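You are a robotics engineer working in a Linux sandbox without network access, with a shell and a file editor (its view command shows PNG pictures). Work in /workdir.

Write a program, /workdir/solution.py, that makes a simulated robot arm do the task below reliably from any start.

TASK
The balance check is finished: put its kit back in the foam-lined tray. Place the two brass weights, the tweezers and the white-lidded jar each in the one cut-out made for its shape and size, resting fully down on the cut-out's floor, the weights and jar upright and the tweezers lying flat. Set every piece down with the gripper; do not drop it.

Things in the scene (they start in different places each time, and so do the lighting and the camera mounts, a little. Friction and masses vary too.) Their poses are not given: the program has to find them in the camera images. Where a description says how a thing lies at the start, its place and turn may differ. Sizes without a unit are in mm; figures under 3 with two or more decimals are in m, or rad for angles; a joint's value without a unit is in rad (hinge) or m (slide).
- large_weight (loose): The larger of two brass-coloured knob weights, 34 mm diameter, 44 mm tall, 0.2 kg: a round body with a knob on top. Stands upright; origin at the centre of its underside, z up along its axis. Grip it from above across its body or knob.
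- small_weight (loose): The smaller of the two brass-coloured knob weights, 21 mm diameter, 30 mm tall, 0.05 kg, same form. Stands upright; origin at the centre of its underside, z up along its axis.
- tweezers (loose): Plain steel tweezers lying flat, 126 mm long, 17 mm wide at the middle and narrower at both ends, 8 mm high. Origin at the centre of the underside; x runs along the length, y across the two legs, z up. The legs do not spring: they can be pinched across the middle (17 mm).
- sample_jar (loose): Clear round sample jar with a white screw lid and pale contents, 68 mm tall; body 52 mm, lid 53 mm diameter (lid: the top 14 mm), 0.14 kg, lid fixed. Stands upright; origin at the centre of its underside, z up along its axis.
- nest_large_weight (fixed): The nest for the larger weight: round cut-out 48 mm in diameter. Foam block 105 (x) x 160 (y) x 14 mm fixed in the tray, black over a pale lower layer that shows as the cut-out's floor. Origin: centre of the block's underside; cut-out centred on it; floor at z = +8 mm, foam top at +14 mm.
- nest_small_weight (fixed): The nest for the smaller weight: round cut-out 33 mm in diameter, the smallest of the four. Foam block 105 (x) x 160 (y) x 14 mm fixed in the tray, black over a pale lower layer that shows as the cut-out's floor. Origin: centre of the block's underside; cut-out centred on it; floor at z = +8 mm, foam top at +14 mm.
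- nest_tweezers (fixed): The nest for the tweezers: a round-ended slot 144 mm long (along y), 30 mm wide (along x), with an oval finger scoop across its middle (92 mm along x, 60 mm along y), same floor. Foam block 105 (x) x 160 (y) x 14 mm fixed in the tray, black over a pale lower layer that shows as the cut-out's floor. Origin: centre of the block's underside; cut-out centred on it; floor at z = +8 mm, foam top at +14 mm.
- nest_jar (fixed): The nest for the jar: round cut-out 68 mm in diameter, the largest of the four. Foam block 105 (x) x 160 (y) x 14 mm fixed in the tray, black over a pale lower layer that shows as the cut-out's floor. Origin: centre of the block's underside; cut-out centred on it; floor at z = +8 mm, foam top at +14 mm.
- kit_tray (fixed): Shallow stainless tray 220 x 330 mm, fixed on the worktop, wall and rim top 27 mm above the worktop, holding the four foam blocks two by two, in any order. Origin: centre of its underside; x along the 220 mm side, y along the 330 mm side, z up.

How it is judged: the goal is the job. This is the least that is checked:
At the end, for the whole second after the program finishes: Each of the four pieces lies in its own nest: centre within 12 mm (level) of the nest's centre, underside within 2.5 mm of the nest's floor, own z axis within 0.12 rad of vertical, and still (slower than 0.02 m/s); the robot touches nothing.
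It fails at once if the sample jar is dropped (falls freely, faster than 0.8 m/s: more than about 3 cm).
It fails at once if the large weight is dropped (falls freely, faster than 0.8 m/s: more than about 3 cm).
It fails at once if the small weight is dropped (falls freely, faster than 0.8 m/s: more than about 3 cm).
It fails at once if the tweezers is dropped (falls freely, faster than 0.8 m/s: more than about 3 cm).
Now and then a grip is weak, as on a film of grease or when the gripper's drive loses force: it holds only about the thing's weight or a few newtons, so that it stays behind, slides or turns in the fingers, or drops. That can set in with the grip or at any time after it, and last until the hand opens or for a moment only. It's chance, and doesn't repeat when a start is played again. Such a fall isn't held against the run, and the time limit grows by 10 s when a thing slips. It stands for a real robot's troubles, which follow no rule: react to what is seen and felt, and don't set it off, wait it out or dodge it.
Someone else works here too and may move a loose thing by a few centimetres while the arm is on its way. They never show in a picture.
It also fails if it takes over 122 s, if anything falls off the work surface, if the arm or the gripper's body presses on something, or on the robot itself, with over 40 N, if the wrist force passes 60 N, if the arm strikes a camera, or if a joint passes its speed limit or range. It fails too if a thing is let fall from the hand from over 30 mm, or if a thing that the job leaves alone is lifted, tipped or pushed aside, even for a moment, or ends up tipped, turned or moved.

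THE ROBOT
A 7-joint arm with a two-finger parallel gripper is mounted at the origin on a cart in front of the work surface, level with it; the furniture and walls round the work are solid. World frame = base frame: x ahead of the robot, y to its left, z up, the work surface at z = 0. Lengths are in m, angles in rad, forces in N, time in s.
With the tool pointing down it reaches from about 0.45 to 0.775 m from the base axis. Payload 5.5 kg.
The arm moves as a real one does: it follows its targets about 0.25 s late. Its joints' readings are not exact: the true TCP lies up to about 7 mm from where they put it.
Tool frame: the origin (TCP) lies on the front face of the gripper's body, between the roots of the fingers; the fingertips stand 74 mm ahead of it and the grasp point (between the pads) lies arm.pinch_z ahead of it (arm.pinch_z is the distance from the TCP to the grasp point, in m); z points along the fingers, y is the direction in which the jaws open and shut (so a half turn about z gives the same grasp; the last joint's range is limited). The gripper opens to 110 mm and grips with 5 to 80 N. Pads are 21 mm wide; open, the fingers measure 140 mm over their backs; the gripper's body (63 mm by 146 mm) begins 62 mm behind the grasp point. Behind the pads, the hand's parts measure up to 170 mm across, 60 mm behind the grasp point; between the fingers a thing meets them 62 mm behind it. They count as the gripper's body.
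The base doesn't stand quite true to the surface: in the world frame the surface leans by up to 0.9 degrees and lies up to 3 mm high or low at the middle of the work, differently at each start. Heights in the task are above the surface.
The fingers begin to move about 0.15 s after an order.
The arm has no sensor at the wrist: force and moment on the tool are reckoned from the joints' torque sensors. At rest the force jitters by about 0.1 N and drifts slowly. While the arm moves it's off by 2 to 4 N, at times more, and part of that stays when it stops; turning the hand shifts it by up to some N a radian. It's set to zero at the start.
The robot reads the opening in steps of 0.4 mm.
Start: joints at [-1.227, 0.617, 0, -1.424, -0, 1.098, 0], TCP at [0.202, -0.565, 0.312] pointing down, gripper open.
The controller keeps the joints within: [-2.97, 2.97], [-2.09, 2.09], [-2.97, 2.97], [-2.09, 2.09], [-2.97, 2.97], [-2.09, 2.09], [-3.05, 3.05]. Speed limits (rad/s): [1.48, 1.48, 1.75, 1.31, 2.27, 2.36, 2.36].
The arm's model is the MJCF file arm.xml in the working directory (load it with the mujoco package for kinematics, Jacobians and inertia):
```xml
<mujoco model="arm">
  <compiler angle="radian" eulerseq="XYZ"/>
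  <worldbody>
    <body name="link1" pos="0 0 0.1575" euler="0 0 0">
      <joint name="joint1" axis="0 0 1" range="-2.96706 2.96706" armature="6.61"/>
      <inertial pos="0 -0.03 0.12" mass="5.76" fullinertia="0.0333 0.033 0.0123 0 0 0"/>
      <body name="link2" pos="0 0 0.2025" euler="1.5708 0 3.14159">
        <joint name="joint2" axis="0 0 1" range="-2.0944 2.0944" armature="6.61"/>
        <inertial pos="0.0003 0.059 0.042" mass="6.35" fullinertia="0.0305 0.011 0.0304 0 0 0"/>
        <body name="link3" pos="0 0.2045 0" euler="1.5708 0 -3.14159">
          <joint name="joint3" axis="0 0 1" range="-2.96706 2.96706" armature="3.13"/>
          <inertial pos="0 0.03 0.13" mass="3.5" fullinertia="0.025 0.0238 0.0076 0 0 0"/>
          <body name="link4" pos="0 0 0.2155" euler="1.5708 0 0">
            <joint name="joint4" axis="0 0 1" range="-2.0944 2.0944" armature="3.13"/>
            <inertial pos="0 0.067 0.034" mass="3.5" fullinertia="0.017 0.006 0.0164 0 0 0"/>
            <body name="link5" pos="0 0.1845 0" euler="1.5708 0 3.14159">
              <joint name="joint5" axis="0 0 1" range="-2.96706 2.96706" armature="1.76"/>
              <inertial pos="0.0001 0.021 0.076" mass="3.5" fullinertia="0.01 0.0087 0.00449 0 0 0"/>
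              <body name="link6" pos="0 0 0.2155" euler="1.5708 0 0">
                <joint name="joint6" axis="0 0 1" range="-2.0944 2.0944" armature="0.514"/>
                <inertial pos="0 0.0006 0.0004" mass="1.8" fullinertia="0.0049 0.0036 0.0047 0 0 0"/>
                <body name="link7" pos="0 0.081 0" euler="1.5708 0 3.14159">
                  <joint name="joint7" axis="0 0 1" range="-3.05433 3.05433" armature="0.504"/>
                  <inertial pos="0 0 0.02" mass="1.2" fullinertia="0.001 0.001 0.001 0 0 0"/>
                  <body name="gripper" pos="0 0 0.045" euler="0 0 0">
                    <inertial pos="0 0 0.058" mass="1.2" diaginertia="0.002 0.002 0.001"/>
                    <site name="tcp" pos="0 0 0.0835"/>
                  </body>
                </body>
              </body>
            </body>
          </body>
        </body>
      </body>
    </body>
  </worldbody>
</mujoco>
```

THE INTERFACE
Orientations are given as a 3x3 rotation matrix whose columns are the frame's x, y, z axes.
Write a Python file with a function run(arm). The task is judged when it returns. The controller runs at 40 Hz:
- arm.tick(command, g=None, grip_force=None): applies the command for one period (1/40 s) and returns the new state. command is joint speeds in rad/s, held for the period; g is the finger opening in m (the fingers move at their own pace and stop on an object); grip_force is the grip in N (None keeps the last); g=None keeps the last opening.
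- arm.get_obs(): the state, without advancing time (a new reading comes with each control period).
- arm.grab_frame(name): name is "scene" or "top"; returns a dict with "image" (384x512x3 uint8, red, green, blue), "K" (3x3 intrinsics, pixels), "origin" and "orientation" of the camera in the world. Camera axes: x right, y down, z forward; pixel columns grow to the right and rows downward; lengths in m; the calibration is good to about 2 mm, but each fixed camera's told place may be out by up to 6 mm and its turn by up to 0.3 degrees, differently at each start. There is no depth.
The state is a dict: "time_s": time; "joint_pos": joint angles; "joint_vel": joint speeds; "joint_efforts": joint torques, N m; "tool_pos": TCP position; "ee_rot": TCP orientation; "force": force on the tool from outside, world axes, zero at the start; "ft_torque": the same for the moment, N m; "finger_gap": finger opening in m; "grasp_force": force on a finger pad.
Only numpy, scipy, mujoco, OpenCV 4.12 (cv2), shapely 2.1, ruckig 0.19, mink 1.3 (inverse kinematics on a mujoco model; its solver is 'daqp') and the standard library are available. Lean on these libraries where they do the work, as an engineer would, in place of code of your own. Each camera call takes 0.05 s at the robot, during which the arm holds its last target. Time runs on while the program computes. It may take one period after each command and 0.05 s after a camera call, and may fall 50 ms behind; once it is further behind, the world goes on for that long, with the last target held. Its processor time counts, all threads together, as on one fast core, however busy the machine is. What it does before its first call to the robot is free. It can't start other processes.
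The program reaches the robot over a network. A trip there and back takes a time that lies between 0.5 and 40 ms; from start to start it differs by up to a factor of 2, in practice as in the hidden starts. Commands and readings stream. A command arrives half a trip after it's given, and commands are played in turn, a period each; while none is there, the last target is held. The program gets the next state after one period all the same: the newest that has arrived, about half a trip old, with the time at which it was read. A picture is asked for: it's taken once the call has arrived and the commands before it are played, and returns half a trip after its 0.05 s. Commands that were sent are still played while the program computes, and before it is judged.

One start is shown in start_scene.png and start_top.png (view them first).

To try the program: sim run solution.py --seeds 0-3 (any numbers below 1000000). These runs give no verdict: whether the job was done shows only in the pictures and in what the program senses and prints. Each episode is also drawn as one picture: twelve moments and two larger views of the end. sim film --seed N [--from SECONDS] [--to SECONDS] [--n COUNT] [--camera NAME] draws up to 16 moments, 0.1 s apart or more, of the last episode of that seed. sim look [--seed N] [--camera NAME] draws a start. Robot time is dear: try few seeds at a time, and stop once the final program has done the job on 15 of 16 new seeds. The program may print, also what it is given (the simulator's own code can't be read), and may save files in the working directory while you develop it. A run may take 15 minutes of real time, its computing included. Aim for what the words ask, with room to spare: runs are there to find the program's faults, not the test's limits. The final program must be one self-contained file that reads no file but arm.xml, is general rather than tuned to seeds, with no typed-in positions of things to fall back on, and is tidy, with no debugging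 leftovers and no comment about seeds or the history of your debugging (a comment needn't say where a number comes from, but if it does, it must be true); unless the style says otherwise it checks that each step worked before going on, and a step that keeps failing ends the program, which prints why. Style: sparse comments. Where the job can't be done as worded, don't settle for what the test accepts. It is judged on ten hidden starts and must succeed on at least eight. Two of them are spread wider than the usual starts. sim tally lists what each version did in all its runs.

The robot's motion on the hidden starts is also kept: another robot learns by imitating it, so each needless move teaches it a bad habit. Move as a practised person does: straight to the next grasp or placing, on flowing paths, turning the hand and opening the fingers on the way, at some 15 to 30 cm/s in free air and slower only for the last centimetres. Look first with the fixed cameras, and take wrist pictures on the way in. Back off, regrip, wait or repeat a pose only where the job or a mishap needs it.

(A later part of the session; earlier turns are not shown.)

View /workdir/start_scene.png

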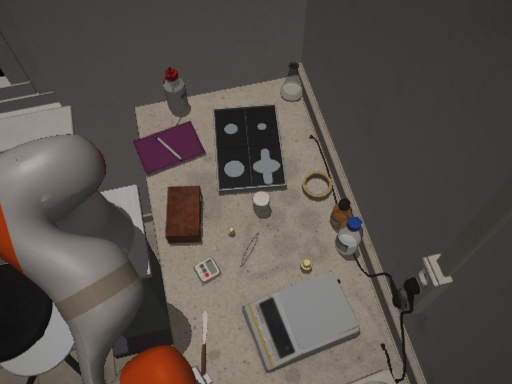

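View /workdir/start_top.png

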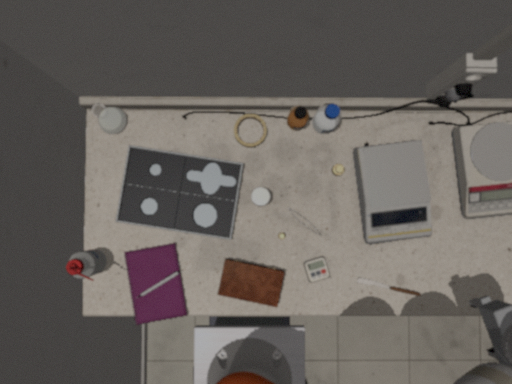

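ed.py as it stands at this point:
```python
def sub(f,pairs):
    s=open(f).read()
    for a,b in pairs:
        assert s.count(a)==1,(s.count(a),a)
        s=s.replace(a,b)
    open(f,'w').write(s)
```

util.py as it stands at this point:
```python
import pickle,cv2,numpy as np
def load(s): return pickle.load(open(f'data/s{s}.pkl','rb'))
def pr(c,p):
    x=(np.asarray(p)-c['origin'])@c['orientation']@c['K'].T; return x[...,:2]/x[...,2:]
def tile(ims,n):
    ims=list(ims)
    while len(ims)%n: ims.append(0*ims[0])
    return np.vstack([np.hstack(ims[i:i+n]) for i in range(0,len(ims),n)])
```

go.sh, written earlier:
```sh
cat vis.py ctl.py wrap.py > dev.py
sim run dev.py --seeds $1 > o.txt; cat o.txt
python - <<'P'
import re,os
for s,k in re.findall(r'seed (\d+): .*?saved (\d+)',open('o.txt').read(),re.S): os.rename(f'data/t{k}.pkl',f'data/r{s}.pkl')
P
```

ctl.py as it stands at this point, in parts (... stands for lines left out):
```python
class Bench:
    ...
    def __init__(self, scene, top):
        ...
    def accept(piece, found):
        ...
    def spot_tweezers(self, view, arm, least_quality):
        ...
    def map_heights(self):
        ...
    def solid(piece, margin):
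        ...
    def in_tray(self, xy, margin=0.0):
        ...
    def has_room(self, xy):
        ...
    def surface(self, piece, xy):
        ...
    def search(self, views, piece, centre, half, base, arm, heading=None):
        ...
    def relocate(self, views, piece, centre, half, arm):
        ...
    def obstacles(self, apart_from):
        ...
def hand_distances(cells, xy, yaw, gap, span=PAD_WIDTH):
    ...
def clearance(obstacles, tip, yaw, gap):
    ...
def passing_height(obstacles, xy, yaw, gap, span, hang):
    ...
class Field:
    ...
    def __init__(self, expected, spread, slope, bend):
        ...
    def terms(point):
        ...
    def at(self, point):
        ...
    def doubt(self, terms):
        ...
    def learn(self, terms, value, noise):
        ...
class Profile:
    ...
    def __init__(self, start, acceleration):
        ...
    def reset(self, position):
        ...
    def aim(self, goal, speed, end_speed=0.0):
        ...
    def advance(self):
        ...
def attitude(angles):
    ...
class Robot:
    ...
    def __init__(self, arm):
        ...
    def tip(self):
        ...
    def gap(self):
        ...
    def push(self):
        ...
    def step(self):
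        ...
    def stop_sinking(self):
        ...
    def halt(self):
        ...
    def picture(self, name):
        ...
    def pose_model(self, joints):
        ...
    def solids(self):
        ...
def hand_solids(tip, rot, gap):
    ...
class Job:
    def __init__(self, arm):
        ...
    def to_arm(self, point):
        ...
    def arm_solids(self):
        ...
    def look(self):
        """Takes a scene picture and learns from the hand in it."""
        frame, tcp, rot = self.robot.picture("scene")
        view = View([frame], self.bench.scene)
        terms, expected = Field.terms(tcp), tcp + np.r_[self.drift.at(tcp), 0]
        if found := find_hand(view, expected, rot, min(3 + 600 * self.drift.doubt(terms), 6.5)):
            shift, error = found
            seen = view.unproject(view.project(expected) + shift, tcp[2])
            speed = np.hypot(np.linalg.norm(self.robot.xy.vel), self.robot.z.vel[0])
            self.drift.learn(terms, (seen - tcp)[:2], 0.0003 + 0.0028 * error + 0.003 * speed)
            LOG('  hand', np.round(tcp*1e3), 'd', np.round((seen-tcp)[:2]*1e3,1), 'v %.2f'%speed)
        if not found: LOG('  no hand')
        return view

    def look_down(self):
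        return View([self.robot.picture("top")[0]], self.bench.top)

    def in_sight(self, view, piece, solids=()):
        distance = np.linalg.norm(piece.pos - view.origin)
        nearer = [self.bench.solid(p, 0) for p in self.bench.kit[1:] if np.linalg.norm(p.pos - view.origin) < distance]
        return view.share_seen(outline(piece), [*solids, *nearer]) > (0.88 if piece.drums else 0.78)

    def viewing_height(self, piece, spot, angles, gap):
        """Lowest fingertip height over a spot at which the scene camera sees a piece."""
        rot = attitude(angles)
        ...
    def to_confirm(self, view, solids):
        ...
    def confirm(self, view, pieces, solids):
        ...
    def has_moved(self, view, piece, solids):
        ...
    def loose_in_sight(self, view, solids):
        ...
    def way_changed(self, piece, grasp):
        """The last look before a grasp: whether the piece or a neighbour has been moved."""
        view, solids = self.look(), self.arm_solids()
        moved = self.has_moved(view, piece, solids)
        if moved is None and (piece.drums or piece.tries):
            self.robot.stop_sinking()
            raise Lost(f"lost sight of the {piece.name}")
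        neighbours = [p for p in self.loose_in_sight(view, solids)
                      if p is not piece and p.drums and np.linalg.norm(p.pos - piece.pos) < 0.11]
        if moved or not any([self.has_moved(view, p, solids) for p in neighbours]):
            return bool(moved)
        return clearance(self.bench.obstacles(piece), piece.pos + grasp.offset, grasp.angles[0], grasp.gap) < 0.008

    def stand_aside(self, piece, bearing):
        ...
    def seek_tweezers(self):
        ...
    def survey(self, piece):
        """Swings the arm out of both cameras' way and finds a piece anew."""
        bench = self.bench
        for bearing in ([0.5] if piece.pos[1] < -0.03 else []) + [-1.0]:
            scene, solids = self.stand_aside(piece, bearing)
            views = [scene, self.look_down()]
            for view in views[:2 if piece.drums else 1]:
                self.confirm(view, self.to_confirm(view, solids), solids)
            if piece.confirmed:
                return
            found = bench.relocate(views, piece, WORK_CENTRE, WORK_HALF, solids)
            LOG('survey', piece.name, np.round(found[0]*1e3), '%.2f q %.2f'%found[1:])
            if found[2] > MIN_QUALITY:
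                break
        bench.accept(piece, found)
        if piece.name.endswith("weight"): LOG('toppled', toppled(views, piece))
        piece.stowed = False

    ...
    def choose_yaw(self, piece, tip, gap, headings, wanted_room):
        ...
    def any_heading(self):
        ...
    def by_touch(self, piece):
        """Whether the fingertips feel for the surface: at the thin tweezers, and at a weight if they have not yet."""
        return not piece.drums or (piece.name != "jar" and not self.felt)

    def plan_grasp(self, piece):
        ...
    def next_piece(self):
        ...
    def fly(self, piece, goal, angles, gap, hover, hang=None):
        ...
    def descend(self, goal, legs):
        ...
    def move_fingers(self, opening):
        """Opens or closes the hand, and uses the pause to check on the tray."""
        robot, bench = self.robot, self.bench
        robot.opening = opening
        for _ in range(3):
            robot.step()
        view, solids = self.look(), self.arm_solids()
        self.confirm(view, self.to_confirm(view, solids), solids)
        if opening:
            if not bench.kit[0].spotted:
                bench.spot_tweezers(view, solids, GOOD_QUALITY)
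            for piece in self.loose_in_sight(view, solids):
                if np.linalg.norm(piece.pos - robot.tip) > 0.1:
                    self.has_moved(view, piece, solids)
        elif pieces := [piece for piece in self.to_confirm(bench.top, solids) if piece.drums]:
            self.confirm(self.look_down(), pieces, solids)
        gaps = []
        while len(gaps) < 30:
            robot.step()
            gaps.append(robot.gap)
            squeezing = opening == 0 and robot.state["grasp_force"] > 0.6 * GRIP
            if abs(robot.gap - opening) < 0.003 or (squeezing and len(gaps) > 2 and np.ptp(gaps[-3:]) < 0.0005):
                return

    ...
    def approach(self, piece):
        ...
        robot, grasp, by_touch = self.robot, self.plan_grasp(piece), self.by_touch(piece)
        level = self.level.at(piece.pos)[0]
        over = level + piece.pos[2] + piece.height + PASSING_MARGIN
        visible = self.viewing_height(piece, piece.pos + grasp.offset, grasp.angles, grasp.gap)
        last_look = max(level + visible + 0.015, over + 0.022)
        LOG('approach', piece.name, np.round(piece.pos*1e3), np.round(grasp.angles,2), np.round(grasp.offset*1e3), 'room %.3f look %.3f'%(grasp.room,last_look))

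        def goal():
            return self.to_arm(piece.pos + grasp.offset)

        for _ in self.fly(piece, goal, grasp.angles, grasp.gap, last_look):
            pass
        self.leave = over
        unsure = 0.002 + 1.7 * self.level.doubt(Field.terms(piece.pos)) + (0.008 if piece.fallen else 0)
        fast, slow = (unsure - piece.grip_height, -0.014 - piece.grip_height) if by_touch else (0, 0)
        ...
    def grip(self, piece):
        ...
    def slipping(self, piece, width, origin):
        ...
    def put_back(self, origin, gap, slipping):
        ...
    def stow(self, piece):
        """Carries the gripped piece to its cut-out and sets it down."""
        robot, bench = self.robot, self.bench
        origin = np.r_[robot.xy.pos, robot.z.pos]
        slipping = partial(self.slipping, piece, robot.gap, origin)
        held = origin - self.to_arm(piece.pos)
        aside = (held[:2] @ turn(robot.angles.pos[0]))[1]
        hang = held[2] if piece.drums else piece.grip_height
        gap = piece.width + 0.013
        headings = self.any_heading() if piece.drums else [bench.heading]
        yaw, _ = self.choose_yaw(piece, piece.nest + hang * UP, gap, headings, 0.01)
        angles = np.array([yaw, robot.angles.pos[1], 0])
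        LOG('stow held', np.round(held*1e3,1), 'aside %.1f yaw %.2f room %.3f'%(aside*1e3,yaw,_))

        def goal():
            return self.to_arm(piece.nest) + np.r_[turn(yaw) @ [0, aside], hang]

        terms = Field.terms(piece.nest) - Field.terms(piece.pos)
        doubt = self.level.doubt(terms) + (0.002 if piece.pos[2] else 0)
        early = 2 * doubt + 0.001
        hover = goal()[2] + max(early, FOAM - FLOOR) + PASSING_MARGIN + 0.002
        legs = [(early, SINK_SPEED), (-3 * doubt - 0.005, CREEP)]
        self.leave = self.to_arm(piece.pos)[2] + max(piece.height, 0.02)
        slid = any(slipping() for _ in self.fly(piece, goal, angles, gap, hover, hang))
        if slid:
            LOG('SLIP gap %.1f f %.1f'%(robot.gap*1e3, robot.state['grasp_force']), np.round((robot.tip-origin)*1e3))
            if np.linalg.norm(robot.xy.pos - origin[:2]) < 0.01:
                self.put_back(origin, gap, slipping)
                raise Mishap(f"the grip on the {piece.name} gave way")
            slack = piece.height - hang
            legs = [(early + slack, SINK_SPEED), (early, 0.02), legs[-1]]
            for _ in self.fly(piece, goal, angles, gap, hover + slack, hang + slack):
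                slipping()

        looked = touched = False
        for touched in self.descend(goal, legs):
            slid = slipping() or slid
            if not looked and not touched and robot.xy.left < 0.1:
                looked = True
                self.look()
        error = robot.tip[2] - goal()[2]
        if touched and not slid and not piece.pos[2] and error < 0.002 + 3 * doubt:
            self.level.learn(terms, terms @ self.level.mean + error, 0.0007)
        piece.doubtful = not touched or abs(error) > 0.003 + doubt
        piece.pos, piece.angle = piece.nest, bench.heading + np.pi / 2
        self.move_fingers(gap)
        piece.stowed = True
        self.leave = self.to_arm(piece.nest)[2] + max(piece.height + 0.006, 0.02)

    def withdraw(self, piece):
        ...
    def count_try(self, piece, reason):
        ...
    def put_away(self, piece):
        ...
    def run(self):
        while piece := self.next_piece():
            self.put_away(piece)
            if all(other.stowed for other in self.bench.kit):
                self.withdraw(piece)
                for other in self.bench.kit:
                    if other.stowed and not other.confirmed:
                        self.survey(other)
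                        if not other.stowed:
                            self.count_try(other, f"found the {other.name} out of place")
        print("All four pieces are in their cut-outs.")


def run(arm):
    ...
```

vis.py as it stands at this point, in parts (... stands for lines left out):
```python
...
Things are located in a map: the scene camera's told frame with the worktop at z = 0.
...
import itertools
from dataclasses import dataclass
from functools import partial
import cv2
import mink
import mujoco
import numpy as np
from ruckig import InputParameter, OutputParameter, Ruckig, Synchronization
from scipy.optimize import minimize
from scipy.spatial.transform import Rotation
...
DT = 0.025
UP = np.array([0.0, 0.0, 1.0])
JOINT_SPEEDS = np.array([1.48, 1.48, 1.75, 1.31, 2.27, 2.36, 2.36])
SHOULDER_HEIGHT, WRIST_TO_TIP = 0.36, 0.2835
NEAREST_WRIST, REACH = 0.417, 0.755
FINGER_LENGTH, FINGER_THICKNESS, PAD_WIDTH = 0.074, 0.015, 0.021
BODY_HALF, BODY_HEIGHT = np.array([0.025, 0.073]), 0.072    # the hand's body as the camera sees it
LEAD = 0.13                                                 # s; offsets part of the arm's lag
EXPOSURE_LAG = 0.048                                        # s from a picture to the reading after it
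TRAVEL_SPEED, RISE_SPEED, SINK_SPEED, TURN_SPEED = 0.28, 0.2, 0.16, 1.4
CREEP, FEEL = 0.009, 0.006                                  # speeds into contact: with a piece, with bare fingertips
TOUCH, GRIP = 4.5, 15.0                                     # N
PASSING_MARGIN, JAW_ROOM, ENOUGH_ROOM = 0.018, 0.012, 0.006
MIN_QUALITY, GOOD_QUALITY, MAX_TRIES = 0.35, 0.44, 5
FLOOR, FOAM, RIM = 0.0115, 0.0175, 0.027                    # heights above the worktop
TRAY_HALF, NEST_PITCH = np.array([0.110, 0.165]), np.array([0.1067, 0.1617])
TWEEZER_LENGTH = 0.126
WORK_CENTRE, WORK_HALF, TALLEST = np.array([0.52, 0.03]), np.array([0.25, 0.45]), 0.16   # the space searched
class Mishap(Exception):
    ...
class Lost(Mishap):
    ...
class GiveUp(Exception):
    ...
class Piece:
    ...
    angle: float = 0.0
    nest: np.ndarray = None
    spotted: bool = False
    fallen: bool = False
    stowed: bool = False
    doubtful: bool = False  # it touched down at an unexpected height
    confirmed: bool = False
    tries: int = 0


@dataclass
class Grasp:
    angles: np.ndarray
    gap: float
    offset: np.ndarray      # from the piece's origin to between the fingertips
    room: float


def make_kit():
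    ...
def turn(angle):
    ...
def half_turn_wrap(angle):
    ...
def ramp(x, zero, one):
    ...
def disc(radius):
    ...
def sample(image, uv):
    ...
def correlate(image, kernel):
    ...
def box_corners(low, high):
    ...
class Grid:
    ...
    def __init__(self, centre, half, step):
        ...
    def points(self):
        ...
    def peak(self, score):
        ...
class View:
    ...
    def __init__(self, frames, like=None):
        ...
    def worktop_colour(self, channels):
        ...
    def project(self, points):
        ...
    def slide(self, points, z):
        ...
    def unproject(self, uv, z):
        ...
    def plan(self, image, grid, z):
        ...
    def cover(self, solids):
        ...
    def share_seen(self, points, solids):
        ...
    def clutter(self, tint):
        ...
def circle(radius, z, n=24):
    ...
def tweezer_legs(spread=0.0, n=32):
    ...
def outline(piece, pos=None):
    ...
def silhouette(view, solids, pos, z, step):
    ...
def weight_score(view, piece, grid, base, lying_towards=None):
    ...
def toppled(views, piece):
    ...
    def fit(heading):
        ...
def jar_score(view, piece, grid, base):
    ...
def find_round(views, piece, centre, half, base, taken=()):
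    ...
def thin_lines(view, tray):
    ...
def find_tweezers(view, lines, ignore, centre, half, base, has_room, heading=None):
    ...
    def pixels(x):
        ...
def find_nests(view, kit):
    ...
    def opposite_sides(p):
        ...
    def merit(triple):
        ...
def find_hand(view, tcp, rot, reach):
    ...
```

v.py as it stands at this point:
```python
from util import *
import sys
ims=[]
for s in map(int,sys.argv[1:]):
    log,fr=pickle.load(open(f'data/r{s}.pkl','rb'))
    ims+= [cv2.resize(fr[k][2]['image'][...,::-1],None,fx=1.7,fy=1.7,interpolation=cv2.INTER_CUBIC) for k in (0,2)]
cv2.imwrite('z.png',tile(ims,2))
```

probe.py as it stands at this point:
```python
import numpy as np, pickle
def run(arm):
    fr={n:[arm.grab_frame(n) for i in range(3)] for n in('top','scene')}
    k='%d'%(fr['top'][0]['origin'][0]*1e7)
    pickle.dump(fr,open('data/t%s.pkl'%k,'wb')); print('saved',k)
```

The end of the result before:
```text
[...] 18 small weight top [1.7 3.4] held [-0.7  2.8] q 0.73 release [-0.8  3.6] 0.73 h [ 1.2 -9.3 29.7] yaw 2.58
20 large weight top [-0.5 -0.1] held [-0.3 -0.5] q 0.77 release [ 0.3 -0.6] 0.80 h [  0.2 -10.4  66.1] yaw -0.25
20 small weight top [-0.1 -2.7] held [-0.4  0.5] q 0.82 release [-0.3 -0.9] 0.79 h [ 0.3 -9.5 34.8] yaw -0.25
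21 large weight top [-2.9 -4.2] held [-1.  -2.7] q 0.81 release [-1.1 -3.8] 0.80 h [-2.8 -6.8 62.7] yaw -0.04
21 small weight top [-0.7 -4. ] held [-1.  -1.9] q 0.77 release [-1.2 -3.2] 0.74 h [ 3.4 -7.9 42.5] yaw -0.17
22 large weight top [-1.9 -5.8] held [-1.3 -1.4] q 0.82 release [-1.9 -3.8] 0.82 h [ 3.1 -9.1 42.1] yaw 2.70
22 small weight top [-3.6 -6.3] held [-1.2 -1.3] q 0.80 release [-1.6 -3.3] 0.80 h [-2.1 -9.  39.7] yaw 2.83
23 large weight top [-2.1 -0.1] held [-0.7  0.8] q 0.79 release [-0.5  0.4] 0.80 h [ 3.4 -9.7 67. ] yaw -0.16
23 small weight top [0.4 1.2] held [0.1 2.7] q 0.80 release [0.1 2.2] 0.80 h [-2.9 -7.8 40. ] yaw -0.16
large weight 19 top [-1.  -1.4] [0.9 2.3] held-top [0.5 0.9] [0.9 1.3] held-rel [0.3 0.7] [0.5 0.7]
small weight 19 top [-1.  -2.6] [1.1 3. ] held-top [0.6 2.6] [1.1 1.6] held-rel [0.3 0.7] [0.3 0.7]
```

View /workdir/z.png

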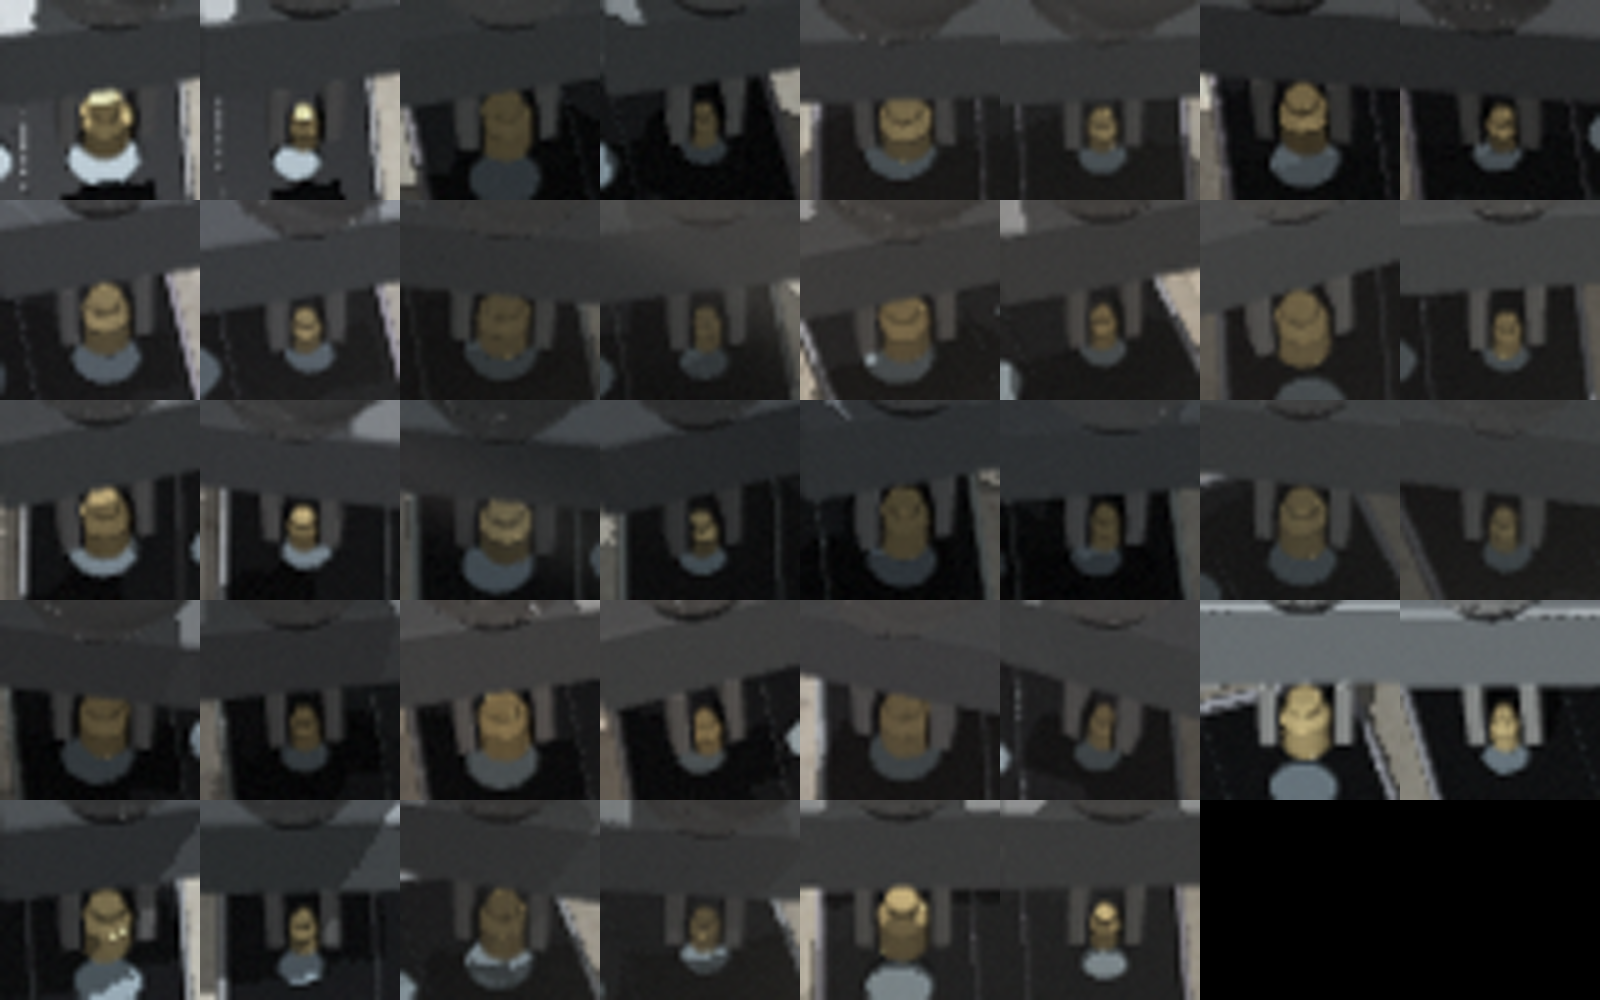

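```bash
cd /workdir; python - <<'E'
from ed import sub
sub('ctl.py',[
('''        """Takes a scene picture and learns from the hand in it."""
''','''        """Takes a scene picture and learns from the hand in it. Returns it and where the fingertips were."""
'''),
("""        if not found: LOG('  no hand')
        return view
""","""        if not found: LOG('  no hand')
        return view, tcp + FINGER_LENGTH * rot[:, 2]

    def aiming_error(self, piece, goal):
        \"\"\"Takes a picture on the way down: how far off a carried weight would land at goal().\"\"\"
        view, tip = self.look()
        if piece.is_weight:
            expected = piece.nest + tip - goal()
            pos, _, quality = find_round([view], piece, expected, 0.009, expected[2])
            LOG('  aim', np.round((pos-expected)[:2]*1e3,1), 'q %.2f'%quality)
            if quality > 0.6:
                return pos - expected
        return np.zeros(3)
"""),
("""        view, solids = self.look(), self.arm_solids()
        moved =""","""        view, solids = self.look()[0], self.arm_solids()
        moved ="""),
("""        view, solids = self.look(), self.arm_solids()
        self.confirm(view, self.to_confirm(view, solids), solids)
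        if opening""","""        view, solids = self.look()[0], self.arm_solids()
        self.confirm(view, self.to_confirm(view, solids), solids)
        if opening"""),
("""        view, solids = self.look(), self.arm_solids()
        self.confirm(view, self.to_confirm(view, solids), solids)

""","""        view, solids = self.look()[0], self.arm_solids()
        self.confirm(view, self.to_confirm(view, solids), solids)
        for other in self.to_confirm(view, solids):
            found = self.bench.relocate([view], other, other.nest, 0.02, solids)
            if found[2] > GOOD_QUALITY and not other.is_weight:
                self.bench.accept(other, found)
                other.stowed = False

"""),
("""                for other in self.bench.kit:
                    if other.stowed and not other.confirmed:
                        self.survey(other)
                        if not other.stowed:
                            self.count_try(other, f"found the {other.name} out of place")
""","""                for other in self.bench.kit:
                    if other.stowed and not other.confirmed:
                        self.survey(other)
                    if not other.stowed:
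                        self.count_try(other, f"found the {other.name} out of place")
"""),
('piece.name.endswith("weight")','piece.is_weight'),
('(piece.name != "jar" and not self.felt)','(piece.is_weight and not self.felt)'),
("""        def goal():
            return self.to_arm(piece.nest) + np.r_[turn(yaw) @ [0, aside], hang]
""","""        offset = np.r_[turn(yaw) @ [0, aside], hang]

        def goal():
            return self.to_arm(piece.nest) + offset
"""),
("""            if not looked and not touched and robot.xy.left < 0.1:
                looked = True
                self.look()
""","""            if not (looked or touched or slid) and robot.xy.left < 0.1:
                looked = True
                offset -= 0.8 * self.aiming_error(piece, goal)
"""),
("""room %.3f'%(aside*1e3,yaw,_))

        offset""","""room %.3f'%(aside*1e3,yaw,_))
        offset"""),
])
sub('vis.py',[("""    tries: int = 0
""","""    tries: int = 0

    @property
    def is_weight(self):
        return self.name.endswith("weight")
""")])
E
bash go.sh 21-24
```

```text
seed 21: ran (37.55 s, 0.83 s of it while the program computed)
  peaks (forces smoothed over 0.04 s; joint_speed as a share of its limit): {'wrist_N': 25.84, 'joint_speed': 0.83}
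  printed:
    0.00 spot [ 606. -256.    0.] 0.02 q 0.73
    0.00 approach jar [555. -16.   0.] [-0.05  0.    0.  ] [ 0.  0. 28.] room 0.040 look 0.110
    7.34   touch push 12.4 dz -2.7 v 0.009 tipz 38.8
    7.59 approach large weight [ 412. -102.    0.] [1.26 0.   0.  ] [ 0.  0. 11.] room 0.020 look 0.176
    11.51   touch push 20.8 dz -7.2 v 0.006 tipz 5.8
    12.01   check jar scene [0.8 0.9] -1.408 q 1.05 True
    14.56   aim [-0.3 -3.4] q 0.80
    16.66   touch push 10.7 dz -1.2 v 0.009 tipz 23.8
    16.90 approach small weight [ 619. -102.   -0.] [-0.18  0.    0.  ] [ 0.  0. 10.] room 0.029 look 0.075
    20.29   check large weight top [-1.2 -2.4] -1.408 q 0.62 True
    22.69   aim [-1.  -1.6] q 0.77
    24.64   touch push 10.1 dz -0.2 v 0.009 tipz 24.1
    24.89 approach tweezers [ 606. -256.    0.] [-1.45  0.    0.  ] [-3. 28.  2.] room 0.000 look 0.109
    29.52   touch push 6.6 dz 0.1 v 0.006 tipz 7.7
    29.67   check small weight scene [0.5 1. ] -1.408 q 0.78 True
    33.47   touch push 6.6 dz 1.6 v 0.009 tipz 18.1
    34.42   check tweezers scene [-2.7 -5.8] 0.020 q 0.53 True
    All four pieces are in their cut-outs.
    34.42 DONE
    TOP jar [-0.6 -1.3] 0.99
    TOP large weight [-1.7 -2.5] 0.62
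    TOP small weight [-0.  -1.6] 0.49
    saved 3792598
seed 22: ran (36.68 s, 0.49 s of it while the program computed)
  peaks (forces smoothed over 0.04 s; joint_speed as a share of its limit): {'wrist_N': 13.9, 'joint_speed': 0.78}
  printed:
    0.00 spot [ 589. -234.    0.] -0.38 q 0.76
    0.00 approach tweezers [ 589. -234.    0.] [1.19 0.   0.  ] [10. 26.  2.] room 0.017 look 0.090
    3.39   relook tweezers [ 0.  -0.1  0. ] 0.001 q 0.43 tipz 0.087
    5.54   touch push 11.6 dz -1.6 v 0.006 tipz 2.4
    11.00   touch push 5.3 dz -2.6 v 0.009 tipz 12.9
    11.25 approach jar [ 435. -119.    0.] [-0.07  0.    0.  ] [ 0.  0. 28.] room 0.020 look 0.120
    17.53   touch push 10.1 dz -0.0 v 0.009 tipz 39.9
    17.79 approach large weight [ 648. -122.    0.] [-1.51  0.    0.  ] [ 0.  0. 11.] room 0.018 look 0.146
    20.93   check jar top [-2.1 -3.3] 1.510 q 0.93 True
    23.65   aim [-0.9  0.2] q 0.81
    24.68   touch push 6.3 dz 0.7 v 0.009 tipz 22.8
    24.80   check tweezers scene [-1.7 -4.6] -0.035 q 0.54 True
    24.93 approach small weight [ 440. -249.   -0.] [-0.2  0.   0. ] [ 0.  0. 10.] room 0.026 look 0.072
    28.46   check large weight scene [0.4 0.7] 1.510 q 0.80 True
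    30.86   aim [-0.8  0.4] q 0.80
    32.48   touch push 12.1 dz -0.6 v 0.009 tipz 21.4
    33.47   check small weight scene [-1.2 -2.1] 1.510 q 0.79 True
    All four pieces are in their cut-outs.
    33.47 DONE
    TOP jar [-1.8 -1.9] 0.90
    TOP large weight [-0.1 -1.9] 0.40
    TOP small weight [-2.3 -6.1] 0.23
    saved 3526808
seed 23: ran (32.13 s, 0.48 s of it while the program computed)
  peaks (forces smoothed over 0.04 s; joint_speed as a share of its limit): {'wrist_N': 13.83, 'joint_speed': 0.88}; upsets: ['sample_jar was moved 27 mm at 1.8 s']
  printed:
    0.00 spot [ 385. -238.    0.] -0.55 q 0.65
    0.00 approach tweezers [ 385. -238.    0.] [1.02 0.   0.  ] [0. 0. 2.] room 0.029 look 0.140
    2.27   relook tweezers [ 6.8 -0.7  0. ] -0.074 q 0.47 tipz 0.136
    4.17   touch push 5.4 dz 2.1 v 0.006 tipz 6.1
    8.53   touch push 7.3 dz -0.3 v 0.009 tipz 16.1
    8.66   relook jar [21.2 16.8  0. ] 0.000 q 1.02 tipz 0.016
    8.76 approach jar [ 526. -171.    0.] [-0.16  0.    0.  ] [ 0.  0. 28.] room 0.026 look 0.123
    14.59   touch push 5.3 dz 0.6 v 0.009 tipz 42.4
    14.72   check tweezers scene [-1.4 -0.9] -0.024 q 0.46 True
    14.84 approach large weight [ 596. -127.    0.] [-0.16  0.    0.  ] [ 0.  0. 11.] room 0.046 look 0.088
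    17.32   check jar top [-1.7 -1.8] -1.412 q 0.97 True
    19.76   aim [-0.2  2.5] q 0.80
    21.51   touch push 6.3 dz -1.4 v 0.009 tipz 22.4
    21.76 approach small weight [459. -34.  -0.] [-0.16  0.    0.  ] [ 0.  0. 10.] room 0.021 look 0.074
    24.49   check large weight top [-1.8 -3.2] -1.412 q 0.81 True
    26.57   aim [-0.5  1. ] q 0.80
    27.59   touch push 6.2 dz 2.3 v 0.009 tipz 24.8
    28.55   check small weight scene [0.  1.4] -1.412 q 0.75 True
    All four pieces are in their cut-outs.
    28.55 DONE
    TOP jar [-1.1 -1.8] 1.02
    TOP large weight [-2.5 -3.6] 0.81
    TOP small weight [ 0.7 -0.3] 0.72
    saved 3523022
seed 24: ran (1.54 s, 0.08 s of it while the program computed)
  peaks (forces smoothed over 0.04 s; joint_speed as a share of its limit): {'wrist_N': 0.03, 'joint_speed': 0.0}
  printed:
    0.00 Traceback (most recent call last):
      File "/workdir/dev.py", line 1209, in run2
        job=Job(w); job.run(); LOG('DONE')
      File "/workdir/dev.py", line 751, in __init__
        self.bench = Bench(scene, View([arm.grab_frame("top")]))
                     ~~~~~^^^^^^^^^^^^^^^^^^^^^^^^^^^^^^^^^^^^^^
      File "/workdir/dev.py", line 455, in __init__
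        self.accept(piece, find_round([scene, top], piece, WORK_CENTRE, WORK_HALF, 0))
        ~~~~~~~~~~~^^^^^^^^^^^^^^^^^^^^^^^^^^^^^^^^^^^^^^^^^^^^^^^^^^^^^^^^^^^^^^^^^^^
      File "/workdir/dev.py", line 462, in accept
        raise GiveUp(f"cannot find the {piece.name}")
    program.GiveUp: cannot find the jar
    
    saved 3499101
seed 21 drawn, picture: /workdir/pics/film_53_21.png
seed 22 drawn, picture: /workdir/pics/film_53_22.png
seed 23 drawn, picture: /workdir/pics/film_53_23.png
4 run
```

```bash
cd /workdir; cat > u6.py <<'E'
from util import *
import sys
def LOG(*a): pass
exec(open('vis.py').read()+open('ctl.py').read())
ims=[]
for s in map(int,sys.argv[1:]):
    log,fr=pickle.load(open(f'data/r{s}.pkl','rb'))
    S,T=View([fr[0][2],fr[1][2]]),View([fr[2][2]]); kit=make_kit(); T.origin[:2]+=(find_nests(S,kit)[0]-find_nests(T,kit)[0]).mean(0)
    print(find_round([S,T],kit[1],WORK_CENTRE,WORK_HALF,0),find_round([S],kit[1],WORK_CENTRE,WORK_HALF,0),find_round([T],kit[1],WORK_CENTRE,WORK_HALF,0))
    g=Grid((.52,-.1),.22,.001); g2=Grid((.52,-.1),.22,.003)
    for V in (S,T):
        ims+=[V.plan(V.rgb,g,.068)[::-1,::-1,::-1].astype('u1')]+[cv2.cvtColor((np.clip(i,0,1)[::-1,::-1]*255).astype('u1'),8) for i in (ramp(V.plan(V.yellow,g,.068),-.1,.1),cv2.resize(jar_score(V,kit[1],g2,0),g.shape))]
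cv2.imwrite('z.png',tile(ims,3))
E
python u6.py 24
```

View /workdir/z.png

```text
(array([0.49560691, 0.29967593, 0.        ]), 0.0, 0.2477027177810669) (array([ 0.48710475, -0.12255444,  0.        ]), 0.0, 0.5313238501548767) (array([0.56163233, 0.10617903, 0.        ]), 0.0, 0.40594667196273804)
```

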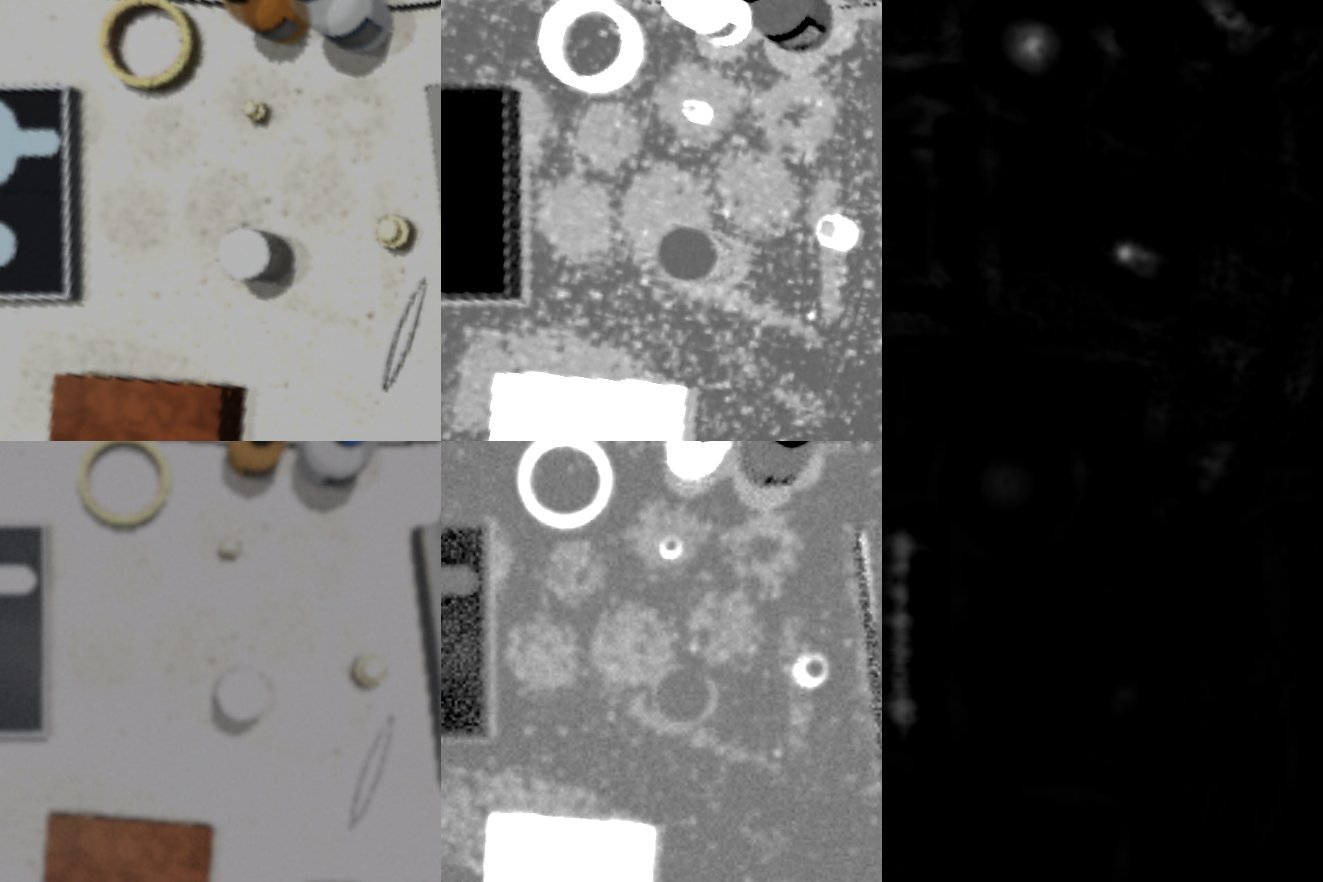

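```bash
cd /workdir; cat > grab.py <<'E'
import pickle
def run(arm):
    o=arm.get_obs(); fr=[(n,o,arm.grab_frame(n),o) for n in ('scene','scene','top')]
    k='%d'%(fr[0][2]['origin'][0]*1e7); pickle.dump(([],fr),open('data/t%s.pkl'%k,'wb')); print('saved',k)
E
sim run grab.py --seeds 25-72 > o.txt; python - <<'P'
import re,os
for s,k in re.findall(r'seed (\d+): .*?saved (\d+)',open('o.txt').read(),re.S): os.rename(f'data/t{k}.pkl',f'data/r{s}.pkl')
P
tail -3 o.txt; head -4 o.txt
cat > u7.py <<'E'
from util import *
import sys
def LOG(*a): pass
exec(open('vis.py').read()+open('ctl.py').read())
Q={}
def acc(p,f): Q[p.name]=f[2]; p.pos,p.angle,p.spotted=*f[:2],True
Bench.accept=staticmethod(acc)
def LOG(*a): Q['tw']=float(a[2].split()[-1])
ims=[]
for s in eval(sys.argv[1]):
    log,fr=pickle.load(open(f'data/r{s}.pkl','rb'))
    try: b=Bench(View([fr[0][2],fr[1][2]]),View([fr[2][2]]))
    except GiveUp as e: print(s,e); continue
    print(s,' '.join('%.2f'%v for v in Q.values()),'!!!' if min(Q.values())<.5 else '')
    g=Grid((.52,.06),(.26,.42),.0022); im=np.ascontiguousarray(np.clip(b.scene.plan(b.scene.rgb,g,0)*180/np.exp(b.scene.worktop[0]),0,255)[::-1,::-1,::-1].astype('u1'))
    def px(P): c=(b.scene.slide(P,0)[:,:2]-g.origin)/g.step; return (np.array(g.shape)-1-c)[:,::-1]
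    for p,c in zip(b.kit,[(0,0,255),(255,0,0),(0,160,0),(255,0,255)]):
        cv2.polylines(im,[np.round(cv2.convexHull((lambda q:q.mean(0)+(q-q.mean(0))*(1+4/np.linalg.norm(q-q.mean(0),axis=1,keepdims=True)))(px(outline(p))).astype('f4'))).astype('i4')],True,c)
        cv2.circle(im,tuple(np.round(px(p.nest[None])[0]).astype(int).tolist()),2,c,-1)
    cv2.putText(im,str(s),(2,20),0,.7,(0,255,255),2); ims.append(im)
for i in range(0,len(ims),25): cv2.imwrite(f'z{i//25}.png',tile(ims[i:i+25],5))
E
python u7.py "range(24,73)"
```

View /workdir/z0.png

View /workdir/z1.png

```text
  printed:
    saved 3474273
48 run
seed 25: ran (1.46 s)
  peaks (forces smoothed over 0.04 s; joint_speed as a share of its limit): {'wrist_N': 0.03, 'joint_speed': 0.0}
  printed:
    saved 3713997
24 0.25 0.64 0.61 0.75 !!!
25 0.97 0.83 0.80 0.77 
26 0.76 0.84 0.80 0.66 
27 0.97 0.85 0.82 0.70 
28 0.28 0.83 0.79 0.46 !!!
29 1.00 0.84 0.82 0.45 !!!
30 0.98 0.81 0.82 0.56 
31 0.97 0.83 0.81 0.76 
32 0.22 0.77 0.68 0.78 !!!
33 0.22 0.82 0.80 0.66 !!!
34 0.92 0.84 0.78 0.65 
35 1.00 0.83 0.79 0.72 
36 1.02 0.84 0.79 0.77 
37 0.80 0.83 0.71 0.61 
38 0.95 0.82 0.80 0.52 
39 0.94 0.85 0.79 0.46 !!!
40 0.94 0.82 0.83 0.67 
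41 0.99 0.83 0.81 0.64 
42 0.93 0.82 0.81 0.74 
43 0.99 0.79 0.79 0.56 
44 1.05 0.83 0.81 0.69 
45 0.99 0.80 0.82 0.82 
46 0.95 0.83 0.77 0.72 
47 0.39 0.83 0.80 0.67 !!!
48 1.01 0.84 0.82 0.68 
49 0.90 0.83 0.80 0.68 
50 0.97 0.85 0.80 0.74 
51 0.90 0.78 0.65 0.56 
52 1.07 0.82 0.81 0.47 !!!
53 1.01 0.84 0.80 0.63 
54 0.90 0.83 0.79 0.74 
55 0.94 0.84 0.78 0.53 
56 1.03 0.80 0.81 0.69 
57 0.57 0.83 0.80 0.72 
58 0.97 0.83 0.82 0.64 
59 0.81 0.84 0.81 0.69 
60 0.95 0.83 0.81 0.44 !!!
61 0.58 0.83 0.76 0.39 !!!
62 0.79 0.84 0.77 0.50 
63 1.05 0.82 0.80 0.66 
64 0.34 0.78 0.66 0.66 !!!
65 1.02 0.81 0.79 0.53 
66 0.91 0.84 0.80 0.50 
67 1.06 0.83 0.81 0.73 
68 0.96 0.83 0.81 0.62 
69 0.94 0.84 0.81 0.35 !!!
70 0.76 0.84 0.80 0.70 
71 1.04 0.84 0.81 0.51 
72 0.99 0.84 0.80 0.54
```

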